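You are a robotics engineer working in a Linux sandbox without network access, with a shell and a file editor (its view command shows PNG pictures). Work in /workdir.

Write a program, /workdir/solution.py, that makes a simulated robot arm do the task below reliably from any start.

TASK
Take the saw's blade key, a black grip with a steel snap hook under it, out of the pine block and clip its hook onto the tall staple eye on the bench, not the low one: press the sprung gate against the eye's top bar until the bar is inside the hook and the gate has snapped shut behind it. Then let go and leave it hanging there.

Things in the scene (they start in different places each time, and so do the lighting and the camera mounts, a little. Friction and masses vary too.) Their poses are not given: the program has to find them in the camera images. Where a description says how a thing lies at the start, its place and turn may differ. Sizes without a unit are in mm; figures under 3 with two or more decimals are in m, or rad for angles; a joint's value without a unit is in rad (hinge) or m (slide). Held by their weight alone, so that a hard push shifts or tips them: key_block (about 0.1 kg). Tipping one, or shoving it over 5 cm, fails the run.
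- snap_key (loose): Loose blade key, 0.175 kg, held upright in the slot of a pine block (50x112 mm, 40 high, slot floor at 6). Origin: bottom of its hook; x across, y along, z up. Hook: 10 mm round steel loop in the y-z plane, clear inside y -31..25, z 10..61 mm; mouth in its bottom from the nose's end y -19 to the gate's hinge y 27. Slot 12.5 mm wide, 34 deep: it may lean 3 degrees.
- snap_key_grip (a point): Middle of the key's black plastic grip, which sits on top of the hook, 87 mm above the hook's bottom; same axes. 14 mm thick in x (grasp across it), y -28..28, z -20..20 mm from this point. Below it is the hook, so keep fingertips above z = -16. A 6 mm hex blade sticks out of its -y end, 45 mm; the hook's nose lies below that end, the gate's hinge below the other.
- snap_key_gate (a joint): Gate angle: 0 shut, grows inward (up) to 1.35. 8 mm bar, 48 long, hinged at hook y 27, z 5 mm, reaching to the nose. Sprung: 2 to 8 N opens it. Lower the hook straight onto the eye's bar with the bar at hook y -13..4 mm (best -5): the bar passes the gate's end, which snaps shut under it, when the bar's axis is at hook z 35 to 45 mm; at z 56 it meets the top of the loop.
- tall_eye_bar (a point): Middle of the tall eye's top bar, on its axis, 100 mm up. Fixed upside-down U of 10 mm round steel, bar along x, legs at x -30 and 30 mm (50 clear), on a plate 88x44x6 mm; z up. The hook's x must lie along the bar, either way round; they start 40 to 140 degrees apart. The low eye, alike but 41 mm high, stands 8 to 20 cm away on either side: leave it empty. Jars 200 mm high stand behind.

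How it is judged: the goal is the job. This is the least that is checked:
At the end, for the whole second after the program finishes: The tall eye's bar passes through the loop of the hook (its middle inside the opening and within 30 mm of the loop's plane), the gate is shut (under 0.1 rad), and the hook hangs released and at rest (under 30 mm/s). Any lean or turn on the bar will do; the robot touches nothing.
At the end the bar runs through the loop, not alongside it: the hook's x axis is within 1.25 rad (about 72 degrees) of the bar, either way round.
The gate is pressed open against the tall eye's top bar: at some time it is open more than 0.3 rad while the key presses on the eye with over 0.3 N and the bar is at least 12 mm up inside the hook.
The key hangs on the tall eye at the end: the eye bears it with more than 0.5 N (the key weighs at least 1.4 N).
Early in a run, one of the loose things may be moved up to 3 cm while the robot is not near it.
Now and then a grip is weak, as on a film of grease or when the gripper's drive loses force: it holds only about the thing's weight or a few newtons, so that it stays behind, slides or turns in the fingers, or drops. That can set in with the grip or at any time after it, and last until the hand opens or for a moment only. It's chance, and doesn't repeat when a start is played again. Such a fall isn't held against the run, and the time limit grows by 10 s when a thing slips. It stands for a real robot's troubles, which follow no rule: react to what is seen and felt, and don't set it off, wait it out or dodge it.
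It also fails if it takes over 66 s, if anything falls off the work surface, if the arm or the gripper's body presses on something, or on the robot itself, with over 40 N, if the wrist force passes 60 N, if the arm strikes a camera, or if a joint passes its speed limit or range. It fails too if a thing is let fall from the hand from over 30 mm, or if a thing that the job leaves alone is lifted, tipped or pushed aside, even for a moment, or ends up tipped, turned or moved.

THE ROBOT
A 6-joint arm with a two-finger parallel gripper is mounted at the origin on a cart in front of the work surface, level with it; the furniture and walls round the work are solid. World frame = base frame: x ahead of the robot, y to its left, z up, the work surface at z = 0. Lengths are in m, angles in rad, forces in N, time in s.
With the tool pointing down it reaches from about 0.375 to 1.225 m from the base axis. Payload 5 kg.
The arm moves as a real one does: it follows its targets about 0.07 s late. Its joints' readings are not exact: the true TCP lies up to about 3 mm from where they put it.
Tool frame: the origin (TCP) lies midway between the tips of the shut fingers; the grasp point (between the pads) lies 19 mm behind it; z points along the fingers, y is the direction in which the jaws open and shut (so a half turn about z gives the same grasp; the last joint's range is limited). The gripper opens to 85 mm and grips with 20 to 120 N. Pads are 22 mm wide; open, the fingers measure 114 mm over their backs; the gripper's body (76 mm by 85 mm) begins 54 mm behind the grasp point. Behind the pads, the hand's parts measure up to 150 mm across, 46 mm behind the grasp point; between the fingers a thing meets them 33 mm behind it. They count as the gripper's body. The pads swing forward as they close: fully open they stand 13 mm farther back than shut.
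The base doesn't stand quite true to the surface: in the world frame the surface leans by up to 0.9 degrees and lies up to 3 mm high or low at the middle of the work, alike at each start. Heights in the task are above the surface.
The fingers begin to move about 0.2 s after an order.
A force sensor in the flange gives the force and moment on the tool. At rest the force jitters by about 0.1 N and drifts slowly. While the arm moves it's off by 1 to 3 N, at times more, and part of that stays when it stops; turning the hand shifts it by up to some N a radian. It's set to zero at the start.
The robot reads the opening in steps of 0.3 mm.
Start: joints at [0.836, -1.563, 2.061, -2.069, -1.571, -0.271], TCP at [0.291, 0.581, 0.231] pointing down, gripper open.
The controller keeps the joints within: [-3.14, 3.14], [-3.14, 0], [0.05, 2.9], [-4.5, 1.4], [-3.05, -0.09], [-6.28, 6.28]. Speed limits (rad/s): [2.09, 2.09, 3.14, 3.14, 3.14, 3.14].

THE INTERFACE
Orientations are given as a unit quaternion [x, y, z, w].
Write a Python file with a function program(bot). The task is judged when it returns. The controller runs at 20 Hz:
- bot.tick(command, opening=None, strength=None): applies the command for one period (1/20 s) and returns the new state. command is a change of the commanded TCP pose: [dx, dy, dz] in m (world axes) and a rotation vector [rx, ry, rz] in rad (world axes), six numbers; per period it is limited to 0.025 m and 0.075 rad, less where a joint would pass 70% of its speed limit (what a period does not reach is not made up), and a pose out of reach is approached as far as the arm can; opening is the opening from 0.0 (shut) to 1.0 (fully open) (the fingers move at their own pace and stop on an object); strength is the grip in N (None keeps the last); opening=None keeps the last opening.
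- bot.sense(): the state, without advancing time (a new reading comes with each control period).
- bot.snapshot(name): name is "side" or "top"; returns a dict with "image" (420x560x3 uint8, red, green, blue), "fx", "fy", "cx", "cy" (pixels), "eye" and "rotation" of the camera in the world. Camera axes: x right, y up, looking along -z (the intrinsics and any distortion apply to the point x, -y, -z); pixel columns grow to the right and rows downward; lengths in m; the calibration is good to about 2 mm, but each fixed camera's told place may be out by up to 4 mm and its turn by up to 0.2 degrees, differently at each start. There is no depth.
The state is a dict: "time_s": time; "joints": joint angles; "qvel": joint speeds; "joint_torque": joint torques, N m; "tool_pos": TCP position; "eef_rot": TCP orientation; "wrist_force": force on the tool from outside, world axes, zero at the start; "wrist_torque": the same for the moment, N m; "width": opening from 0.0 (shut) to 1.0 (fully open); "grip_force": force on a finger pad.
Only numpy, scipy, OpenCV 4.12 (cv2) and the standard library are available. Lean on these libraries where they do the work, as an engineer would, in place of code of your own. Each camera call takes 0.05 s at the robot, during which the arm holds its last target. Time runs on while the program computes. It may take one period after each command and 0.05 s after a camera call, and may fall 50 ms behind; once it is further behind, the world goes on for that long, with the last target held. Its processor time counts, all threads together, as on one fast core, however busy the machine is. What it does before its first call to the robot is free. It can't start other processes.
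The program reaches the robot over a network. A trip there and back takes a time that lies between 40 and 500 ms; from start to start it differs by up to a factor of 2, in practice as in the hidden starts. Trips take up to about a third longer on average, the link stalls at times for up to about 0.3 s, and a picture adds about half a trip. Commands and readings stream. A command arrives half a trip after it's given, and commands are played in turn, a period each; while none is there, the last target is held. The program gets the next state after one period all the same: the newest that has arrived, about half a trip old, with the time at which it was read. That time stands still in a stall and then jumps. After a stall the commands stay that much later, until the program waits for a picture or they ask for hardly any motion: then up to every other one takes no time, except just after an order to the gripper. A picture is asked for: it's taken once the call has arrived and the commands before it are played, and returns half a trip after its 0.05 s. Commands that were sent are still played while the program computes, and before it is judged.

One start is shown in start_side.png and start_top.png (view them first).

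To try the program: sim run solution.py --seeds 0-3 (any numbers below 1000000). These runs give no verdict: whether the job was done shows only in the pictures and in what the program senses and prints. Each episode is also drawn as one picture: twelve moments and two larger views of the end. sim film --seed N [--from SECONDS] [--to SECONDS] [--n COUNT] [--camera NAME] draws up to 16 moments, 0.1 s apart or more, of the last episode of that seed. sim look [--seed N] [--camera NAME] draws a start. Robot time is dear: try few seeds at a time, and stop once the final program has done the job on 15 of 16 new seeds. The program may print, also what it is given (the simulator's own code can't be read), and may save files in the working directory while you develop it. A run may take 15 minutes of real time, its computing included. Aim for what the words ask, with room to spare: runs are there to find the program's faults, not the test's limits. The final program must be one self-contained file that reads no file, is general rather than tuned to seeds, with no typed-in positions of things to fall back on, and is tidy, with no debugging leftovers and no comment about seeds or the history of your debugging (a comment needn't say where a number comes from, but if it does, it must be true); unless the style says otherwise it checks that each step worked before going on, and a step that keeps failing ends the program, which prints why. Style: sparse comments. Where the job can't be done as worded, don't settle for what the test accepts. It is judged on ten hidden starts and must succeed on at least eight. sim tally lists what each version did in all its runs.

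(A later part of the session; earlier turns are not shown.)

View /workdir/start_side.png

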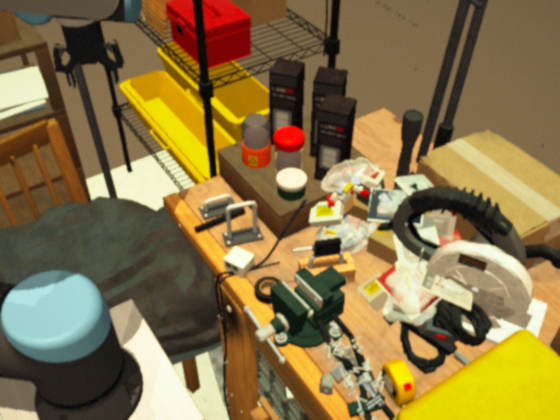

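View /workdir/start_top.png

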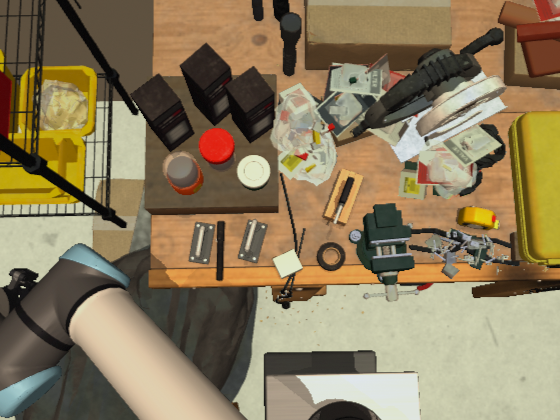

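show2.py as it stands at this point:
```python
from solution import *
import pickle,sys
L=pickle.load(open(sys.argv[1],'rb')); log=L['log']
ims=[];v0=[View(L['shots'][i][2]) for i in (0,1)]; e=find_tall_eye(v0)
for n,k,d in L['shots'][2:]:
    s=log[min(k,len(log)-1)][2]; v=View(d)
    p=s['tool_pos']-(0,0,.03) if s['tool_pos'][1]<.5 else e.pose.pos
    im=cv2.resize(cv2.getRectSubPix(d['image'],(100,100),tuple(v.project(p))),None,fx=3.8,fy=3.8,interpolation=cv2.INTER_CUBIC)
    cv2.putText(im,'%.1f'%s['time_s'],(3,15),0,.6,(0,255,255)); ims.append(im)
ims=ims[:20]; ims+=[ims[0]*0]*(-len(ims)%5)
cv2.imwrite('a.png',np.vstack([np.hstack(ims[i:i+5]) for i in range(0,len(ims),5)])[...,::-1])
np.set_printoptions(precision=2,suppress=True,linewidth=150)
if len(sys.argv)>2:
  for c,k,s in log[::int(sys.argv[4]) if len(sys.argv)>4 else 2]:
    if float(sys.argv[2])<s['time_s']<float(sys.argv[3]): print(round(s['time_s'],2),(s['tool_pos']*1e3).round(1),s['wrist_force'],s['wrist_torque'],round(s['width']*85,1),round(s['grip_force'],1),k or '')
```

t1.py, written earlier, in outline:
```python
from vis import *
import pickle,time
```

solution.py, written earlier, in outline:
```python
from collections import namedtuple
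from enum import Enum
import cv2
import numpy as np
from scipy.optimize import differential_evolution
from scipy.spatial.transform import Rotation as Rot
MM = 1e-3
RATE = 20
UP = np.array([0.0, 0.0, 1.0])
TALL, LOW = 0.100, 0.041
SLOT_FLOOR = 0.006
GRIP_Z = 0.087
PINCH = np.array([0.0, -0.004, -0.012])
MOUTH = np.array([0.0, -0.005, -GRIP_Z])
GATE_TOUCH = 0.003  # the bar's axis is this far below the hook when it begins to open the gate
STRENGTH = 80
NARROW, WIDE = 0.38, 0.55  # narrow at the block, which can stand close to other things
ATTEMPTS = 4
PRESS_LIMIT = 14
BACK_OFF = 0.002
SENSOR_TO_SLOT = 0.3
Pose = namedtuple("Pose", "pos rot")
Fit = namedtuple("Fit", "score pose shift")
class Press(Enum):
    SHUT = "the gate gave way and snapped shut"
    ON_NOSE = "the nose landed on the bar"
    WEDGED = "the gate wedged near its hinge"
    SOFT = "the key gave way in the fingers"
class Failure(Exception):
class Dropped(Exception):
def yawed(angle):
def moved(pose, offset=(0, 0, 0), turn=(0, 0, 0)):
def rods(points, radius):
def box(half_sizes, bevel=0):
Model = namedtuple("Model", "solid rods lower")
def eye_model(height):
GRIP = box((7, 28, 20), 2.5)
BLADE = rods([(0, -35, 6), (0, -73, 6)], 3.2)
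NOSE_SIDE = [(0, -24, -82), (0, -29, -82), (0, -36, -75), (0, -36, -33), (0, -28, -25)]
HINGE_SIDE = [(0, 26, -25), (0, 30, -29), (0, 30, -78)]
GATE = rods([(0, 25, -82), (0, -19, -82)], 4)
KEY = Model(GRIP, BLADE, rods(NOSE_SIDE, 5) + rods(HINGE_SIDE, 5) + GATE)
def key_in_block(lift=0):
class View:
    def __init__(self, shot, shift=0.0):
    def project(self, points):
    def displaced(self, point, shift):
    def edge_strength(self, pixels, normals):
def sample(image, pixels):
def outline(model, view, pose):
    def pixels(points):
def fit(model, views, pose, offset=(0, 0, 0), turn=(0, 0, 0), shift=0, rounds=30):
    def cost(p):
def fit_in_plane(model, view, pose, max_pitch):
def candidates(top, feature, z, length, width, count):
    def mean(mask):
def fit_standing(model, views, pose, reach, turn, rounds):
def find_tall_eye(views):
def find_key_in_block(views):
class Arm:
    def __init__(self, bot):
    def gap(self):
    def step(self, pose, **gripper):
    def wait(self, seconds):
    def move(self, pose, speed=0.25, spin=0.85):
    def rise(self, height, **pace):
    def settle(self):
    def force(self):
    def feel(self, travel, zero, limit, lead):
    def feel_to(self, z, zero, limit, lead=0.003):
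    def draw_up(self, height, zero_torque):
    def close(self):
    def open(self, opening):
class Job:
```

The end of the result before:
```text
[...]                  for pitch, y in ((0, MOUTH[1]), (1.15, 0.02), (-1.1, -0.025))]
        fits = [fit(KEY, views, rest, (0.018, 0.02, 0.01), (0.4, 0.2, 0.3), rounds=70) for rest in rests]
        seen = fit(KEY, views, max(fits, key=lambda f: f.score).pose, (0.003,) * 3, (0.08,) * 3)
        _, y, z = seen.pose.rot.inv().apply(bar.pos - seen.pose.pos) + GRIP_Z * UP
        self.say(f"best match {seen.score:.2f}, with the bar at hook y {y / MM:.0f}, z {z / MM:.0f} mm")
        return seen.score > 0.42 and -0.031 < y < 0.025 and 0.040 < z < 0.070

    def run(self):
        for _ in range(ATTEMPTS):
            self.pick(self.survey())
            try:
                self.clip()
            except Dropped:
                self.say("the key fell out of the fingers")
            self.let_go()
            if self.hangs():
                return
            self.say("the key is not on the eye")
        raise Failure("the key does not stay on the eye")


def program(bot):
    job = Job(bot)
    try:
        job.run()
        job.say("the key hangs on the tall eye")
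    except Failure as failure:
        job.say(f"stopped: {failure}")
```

```bash
cd /workdir; sim run solution.py --seeds 100-107 | grep -v -e drawn -e printed; sim tally | tail -2
```

```text
seed 100: ran (27.53 s, 1.07 s of it while the program computed)
  peaks (forces smoothed over 0.04 s; joint_speed as a share of its limit): {'wrist_N': 7.21, 'joint_speed': 0.47}
     21.1 s: pressed 50 mm: the gate gave way and snapped shut
     25.0 s: best match 0.45, with the bar at hook y -6, z 55 mm
     25.0 s: the key hangs on the tall eye
seed 101: ran (28.28 s, 0.97 s of it while the program computed)
  peaks (forces smoothed over 0.04 s; joint_speed as a share of its limit): {'wrist_N': 7.24, 'joint_speed': 0.47}
     22.1 s: pressed 50 mm: the gate gave way and snapped shut
     25.8 s: best match 0.58, with the bar at hook y -22, z 61 mm
     25.8 s: the key hangs on the tall eye
seed 102: ran (28.48 s, 1.05 s of it while the program computed)
  peaks (forces smoothed over 0.04 s; joint_speed as a share of its limit): {'wrist_N': 7.33, 'joint_speed': 0.47}
     22.2 s: pressed 50 mm: the gate gave way and snapped shut
     26.0 s: best match 0.52, with the bar at hook y -9, z 59 mm
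     26.0 s: the key hangs on the tall eye
seed 103: ran (32.56 s, 0.92 s of it while the program computed)
  peaks (forces smoothed over 0.04 s; joint_speed as a share of its limit): {'wrist_N': 32.95, 'joint_speed': 0.48}
      6.5 s: the fingers met something, pushing [-1. -1.  7.] N
     13.4 s: the key slipped or binds; setting it down again
     23.7 s: the key slipped or binds; setting it down again
     27.1 s: the key has moved; looking again
     30.4 s: stopped: no firm grip on the key
seed 104: ran (28.49 s, 1.14 s of it while the program computed)
  peaks (forces smoothed over 0.04 s; joint_speed as a share of its limit): {'wrist_N': 7.06, 'joint_speed': 0.47}
     21.9 s: pressed 50 mm: the gate gave way and snapped shut
     25.9 s: best match 0.50, with the bar at hook y -10, z 61 mm
     25.9 s: the key hangs on the tall eye
seed 105: ran (26.59 s, 0.94 s of it while the program computed)
  peaks (forces smoothed over 0.04 s; joint_speed as a share of its limit): {'wrist_N': 7.49, 'joint_speed': 0.49}
     20.4 s: pressed 50 mm: the gate gave way and snapped shut
     24.2 s: best match 0.56, with the bar at hook y -6, z 56 mm
     24.2 s: the key hangs on the tall eye
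seed 106: ran (30.99 s, 1.52 s of it while the program computed)
  peaks (forces smoothed over 0.04 s; joint_speed as a share of its limit): {'wrist_N': 4.97, 'joint_speed': 0.47}
     21.2 s: pressed 50 mm: the gate gave way and snapped shut
     24.8 s: best match 0.52, with the bar at hook y -25, z 75 mm
     24.8 s: the key is not on the eye
     29.5 s: stopped: the key is not standing in its block
seed 107: ran (29.7 s, 1.02 s of it while the program computed)
  peaks (forces smoothed over 0.04 s; joint_speed as a share of its limit): {'wrist_N': 5.96, 'joint_speed': 0.53}
     23.2 s: pressed 50 mm: the gate gave way and snapped shut
     27.1 s: best match 0.59, with the bar at hook y -6, z 58 mm
     27.1 s: the key hangs on the tall eye
8 run
version 21, dev_d.py: 1 runs, on seeds 33; peak wrist force 10 N, highest fall 1 mm, largest shift of a thing to be left alone 1 mm
version 22, solution.py as it stands: 8 runs, on seeds 100-107; peak wrist force 33 N, highest fall 3 mm, largest shift of a thing to be left alone 10 mm
```

```bash
cd /workdir; ls pics | grep -E '_10[136]'; python3 - <<'E'
import cv2,glob,numpy as np
ims=[cv2.imread(glob.glob(f'pics/film_*_{s}.png')[0])[675:] for s in (101,103,106)]
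cv2.imwrite('a.png',np.vstack([cv2.resize(np.hstack([i[140:340,130:480],i[120:320,760:1110]]),None,fx=2.5,fy=2.5,interpolation=cv2.INTER_CUBIC) for i in ims]))
E
cat solution.py rec_tail.py > dev.py; sim run dev.py --seeds 103
```

View /workdir/a.png

```text
film_59_101.png
film_59_103.png
film_59_106.png
seed 103: ran (29.52 s, 0.85 s of it while the program computed)
  peaks (forces smoothed over 0.04 s; joint_speed as a share of its limit): {'wrist_N': 34.11, 'joint_speed': 0.55}
  printed:
      6.5 s: the fingers met something, pushing [-1. -1.  8.] N
     23.0 s: pressed 50 mm: the gate gave way and snapped shut
     27.1 s: best match 0.50, with the bar at hook y -5, z 55 mm
     27.1 s: the key hangs on the tall eye
    logs/r901415.pkl
seed 103 drawn, picture: /workdir/pics/film_60_103.png
1 run
```

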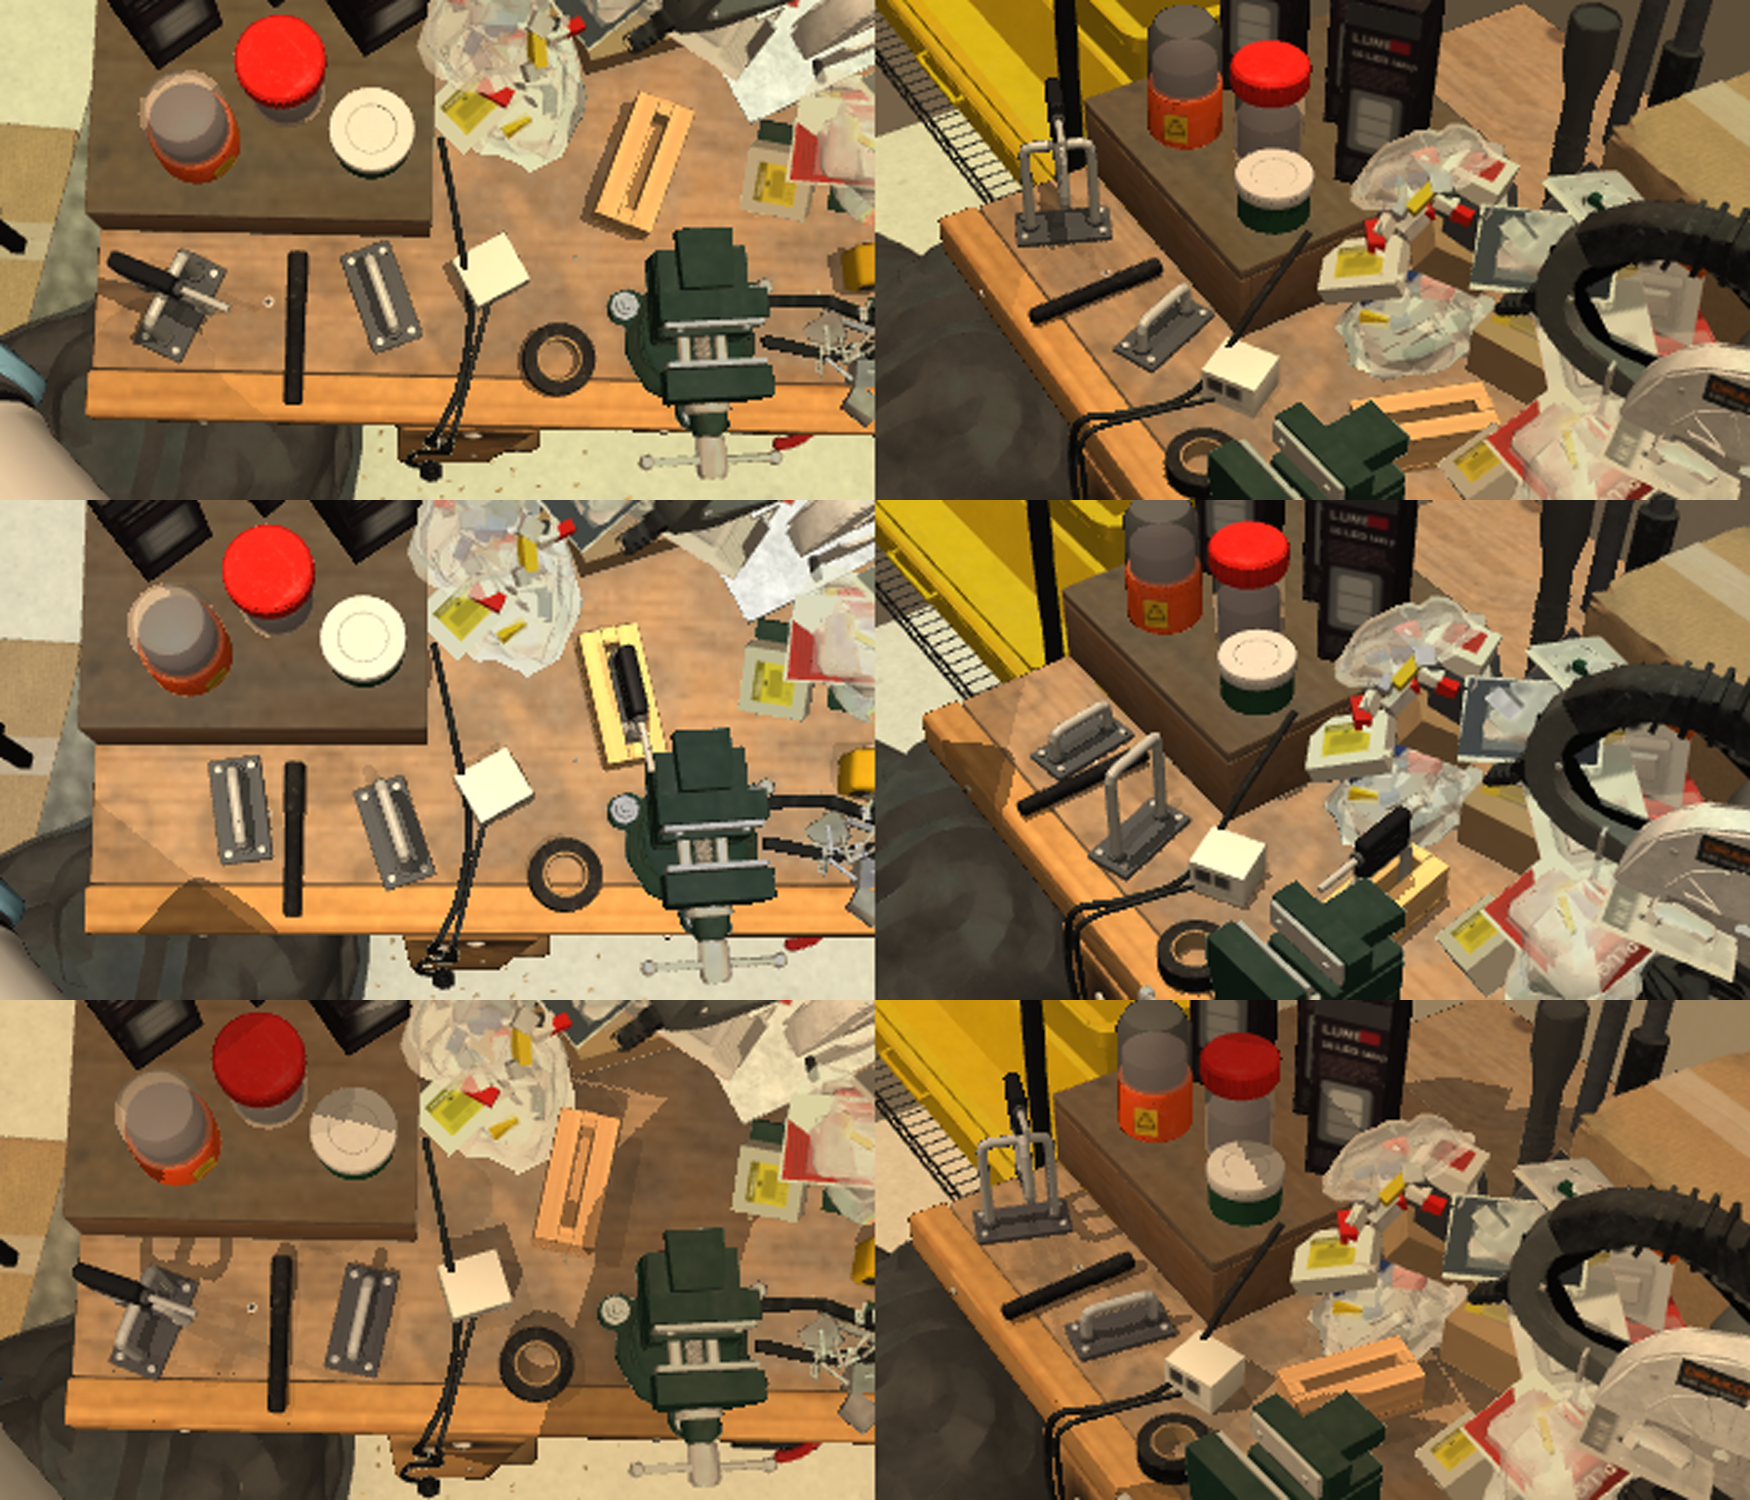

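```bash
cd /workdir; python3 show2.py logs/r901415.pkl 5.4 14.5 3 | cut -c1-110; python3 - <<'E'
from t1 import draw as _d
import solution as S, pickle, numpy as np, cv2
L=pickle.load(open('logs/r901415.pkl','rb')); v=[S.View(x[2]) for x in L['shots'][:2]]
k=S.find_key_in_block(v); e=S.find_tall_eye(v); print(k.score,k.pose.pos,k.pose.rot.as_rotvec(),k.shift,e.shift)
ims=[]
for view,sh in zip(v,(0,k.shift)):
    pts,_=S.outline(S.key_in_block(),view,k.pose); px=view.project(k.pose.rot.apply(pts)+k.pose.pos)+sh
    c=np.round(px.mean(0)).astype(int)-36; im=cv2.resize(view.rgb[c[1]:c[1]+72,c[0]:c[0]+72].astype(np.uint8),None,fx=9,fy=9,interpolation=cv2.INTER_CUBIC)
    for p in px: cv2.circle(im,tuple(np.round((p-c+.5)*9-.5).astype(int)),2,(0,255,255),-1)
    ims.append(im)
cv2.imwrite('b.png',np.hstack(ims)[...,::-1])
E
```

View /workdir/b.png

View /workdir/a.png

```text
5.42 [525.6 -38.9 118.9] [-1.7  -2.23  0.42] [-0.1   0.07 -0.09] 32.2 0.0 
5.57 [525.7 -38.9 116.6] [-1.16 -2.37 -0.04] [-0.09  0.06 -0.08] 32.2 0.0 
5.61 [525.7 -38.9 115.8] [-1.37 -2.11 -0.14] [-0.1   0.04 -0.07] 32.2 0.0 
5.88 [525.6 -38.9 113.4] [-2.03 -2.15  0.32] [-0.1   0.08 -0.1 ] 32.2 0.0 
6.02 [525.7 -39.  112.7] [-1.92 -2.37  2.12] [-0.15  0.08 -0.1 ] 32.2 1.2 
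6.17 [526.3 -39.3 112.1] [-3.87 -3.65 13.39] [-0.68  0.63 -0.14] 32.4 6.6 
6.33 [527.4 -40.  111. ] [-9.33 -6.81 36.11] [-1.96  2.14 -0.24] 32.4 18.2 
6.47 [526.  -39.1 114.4] [-1.78 -1.87  0.47] [-0.08  0.07 -0.08] 32.2 0.0 
6.62 [525.7 -38.9 114.4] [-1.62 -2.55 -0.34] [-0.1   0.08 -0.09] 32.2 0.0 {'opening': 0.38}
6.76 [525.7 -38.9 114.3] [-1.91 -2.68 -0.18] [-0.1   0.07 -0.11] 32.2 0.0 
6.92 [525.6 -38.9 118.3] [-0.97 -2.75 -1.52] [-0.11  0.01 -0.1 ] 32.2 0.0 
7.05 [525.4 -38.8 130.6] [-1.68 -1.98 -0.92] [-0.09  0.09 -0.09] 32.2 0.0 
7.23 [525.9 -39.  153. ] [-1.74 -2.53  1.11] [-0.07  0.09 -0.11] 32.2 0.0 
7.67 [525.7 -38.9 156. ] [-1.46 -2.   -0.24] [-0.08  0.07 -0.07] 32.2 0.0 
7.82 [525.7 -38.9 156. ] [-1.58 -2.17 -0.31] [-0.08  0.07 -0.1 ] 32.2 0.0 
7.97 [525.7 -39.  155.8] [-1.29 -2.26  0.46] [-0.09  0.06 -0.08] 32.2 0.0 
8.12 [526.  -39.  146.2] [-2.09 -3.13  0.51] [-0.1   0.06 -0.09] 32.2 0.0 
8.28 [525.7 -38.9 125.5] [-1.83 -2.76 -1.  ] [-0.1   0.09 -0.09] 32.2 0.0 
8.4 [525.4 -38.8 118.9] [-2.36 -2.75 -0.29] [-0.11  0.09 -0.11] 32.2 0.0 
8.57 [525.7 -39.  118.1] [-2.23 -2.82  0.14] [-0.12  0.06 -0.09] 32.2 0.0 
8.72 [525.7 -38.9 115.3] [-2.47 -2.34 -0.13] [-0.1   0.08 -0.11] 32.2 0.0 
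8.87 [525.7 -39.  113.5] [-1.69 -2.11 -0.12] [-0.09  0.06 -0.08] 32.2 0.0 
9.01 [525.7 -38.9 111.1] [-1.69 -2.75  0.67] [-0.12  0.06 -0.1 ] 32.2 0.0 
9.17 [525.7 -38.9 109.1] [-1.92 -2.12 -0.19] [-0.11  0.07 -0.09] 32.2 0.0 
9.32 [525.6 -38.9 107.1] [-2.01 -2.13 -0.1 ] [-0.09  0.09 -0.09] 32.2 0.0 
9.47 [525.7 -38.9 105. ] [-2.06 -2.04 -0.52] [-0.08  0.08 -0.09] 32.2 0.0 
9.61 [525.7 -38.9 103.3] [-2.43 -2.05 -0.52] [-0.07  0.1  -0.1 ] 32.2 0.0 
9.77 [525.6 -38.9 101. ] [-2.08 -2.35  0.35] [-0.11  0.09 -0.09] 32.2 0.0 
9.92 [525.7 -38.9  99.1] [-1.89 -2.4   0.18] [-0.11  0.08 -0.11] 32.2 0.0 
10.05 [525.6 -38.9  97.1] [-1.94 -2.62  0.02] [-0.12  0.07 -0.11] 32.2 0.0 
10.22 [525.7 -38.9  94.8] [-2.4  -2.36  0.48] [-0.1   0.09 -0.1 ] 32.2 0.0 
10.35 [525.7 -38.9  93.2] [-1.84 -2.11  0.1 ] [-0.09  0.08 -0.1 ] 32.2 0.0 
10.52 [525.6 -38.9  90.7] [-2.01 -2.41 -0.26] [-0.1   0.08 -0.1 ] 32.2 0.0 
10.65 [525.7 -38.9  89.1] [-2.21 -2.35  0.53] [-0.11  0.08 -0.11] 32.2 0.0 
10.79 [525.7 -38.9  87. ] [-2.53 -2.25 -0.13] [-0.09  0.09 -0.11] 32.2 0.0 
10.94 [525.7 -38.9  85.2] [-1.71 -2.38  0.15] [-0.11  0.08 -0.11] 32.2 0.0 
11.11 [525.7 -38.9  82.8] [-1.81 -2.41  0.46] [-0.1   0.08 -0.1 ] 32.2 0.0 
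11.27 [525.6 -38.9  81.1] [-2.01 -2.59  0.23] [-0.1   0.07 -0.11] 32.2 0.0 
11.43 [525.7 -38.9  81. ] [-2.07 -2.19  0.39] [-0.12  0.08 -0.09] 32.2 0.0 
11.57 [525.7 -39.   81. ] [-2.3  -2.57  0.43] [-0.18  0.08 -0.11] 28.8 0.1 
11.72 [526.1 -39.3  81.3] [-1.5  -4.29  3.79] [-0.81 -0.11 -0.12] 12.9 78.6 
11.85 [526.1 -39.2  81.4] [-1.6  -4.26  4.17] [-0.74 -0.12 -0.14] 12.9 78.6 
12.02 [526.1 -39.4  81.5] [-0.63 -2.58  0.75] [-0.14 -0.38 -0.13] 12.9 78.1 
12.18 [525.9 -40.   81.8] [-2.3  -2.21 -1.73] [-0.1   0.11 -0.08] 12.9 77.8 
12.28 [526.2 -40.2  82.3] [-1.93 -2.56 -2.54] [-0.1   0.08 -0.17] 12.9 77.8 
12.47 [526.6 -39.9  87.1] [-1.09 -1.62 -1.7 ] [-0.08  0.06 -0.09] 12.9 77.9 
12.62 [526.6 -39.9  91.6] [-1.7  -2.31 -2.72] [-0.07  0.09 -0.09] 12.9 77.9 
12.77 [526.6 -39.9  96.1] [-1.6  -2.26 -2.81] [-0.08  0.09 -0.1 ] 12.9 77.9 
12.91 [526.6 -39.9 100.4] [-2.43 -2.53 -1.75] [-0.09  0.09 -0.11] 12.9 77.9 
13.07 [526.7 -40.  104.7] [-1.53 -1.96 -1.65] [-0.07  0.07 -0.09] 12.9 77.9 
13.5 [526.6 -39.9 104.9] [-1.78 -1.97 -1.84] [-0.06  0.06 -0.08] 12.9 77.9 
13.64 [526.4 -39.9 105.9] [-1.65 -2.34 -3.29] [-0.09  0.06 -0.08] 12.9 77.9 
13.81 [526.3 -39.8 125.7] [-1.7  -2.95 -4.28] [-0.09  0.08 -0.09] 12.9 77.8 
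13.95 [526.6 -39.9 153.2] [-2.76 -1.9  -2.33] [-0.04  0.09 -0.09] 12.9 77.8 
14.11 [527.  -40.1 177.1] [-2.11 -2.29 -0.61] [-0.08  0.08 -0.09] 12.9 77.8 
14.26 [526.2 -38.9 180.4] [-1.91 -2.77 -2.29] [-0.15  0.07 -0.1 ] 12.9 77.8 
14.41 [522.8 -32.9 181. ] [-1.08 -2.98 -2.16] [-0.16  0.03 -0.09] 12.9 77.9 
0.588053286075592 [ 0.52981503 -0.03826744  0.093     ] [ 0.         0.        -1.3728227] [-0.29555459  0.02638393] [-2.21057449  0.18349768]
```

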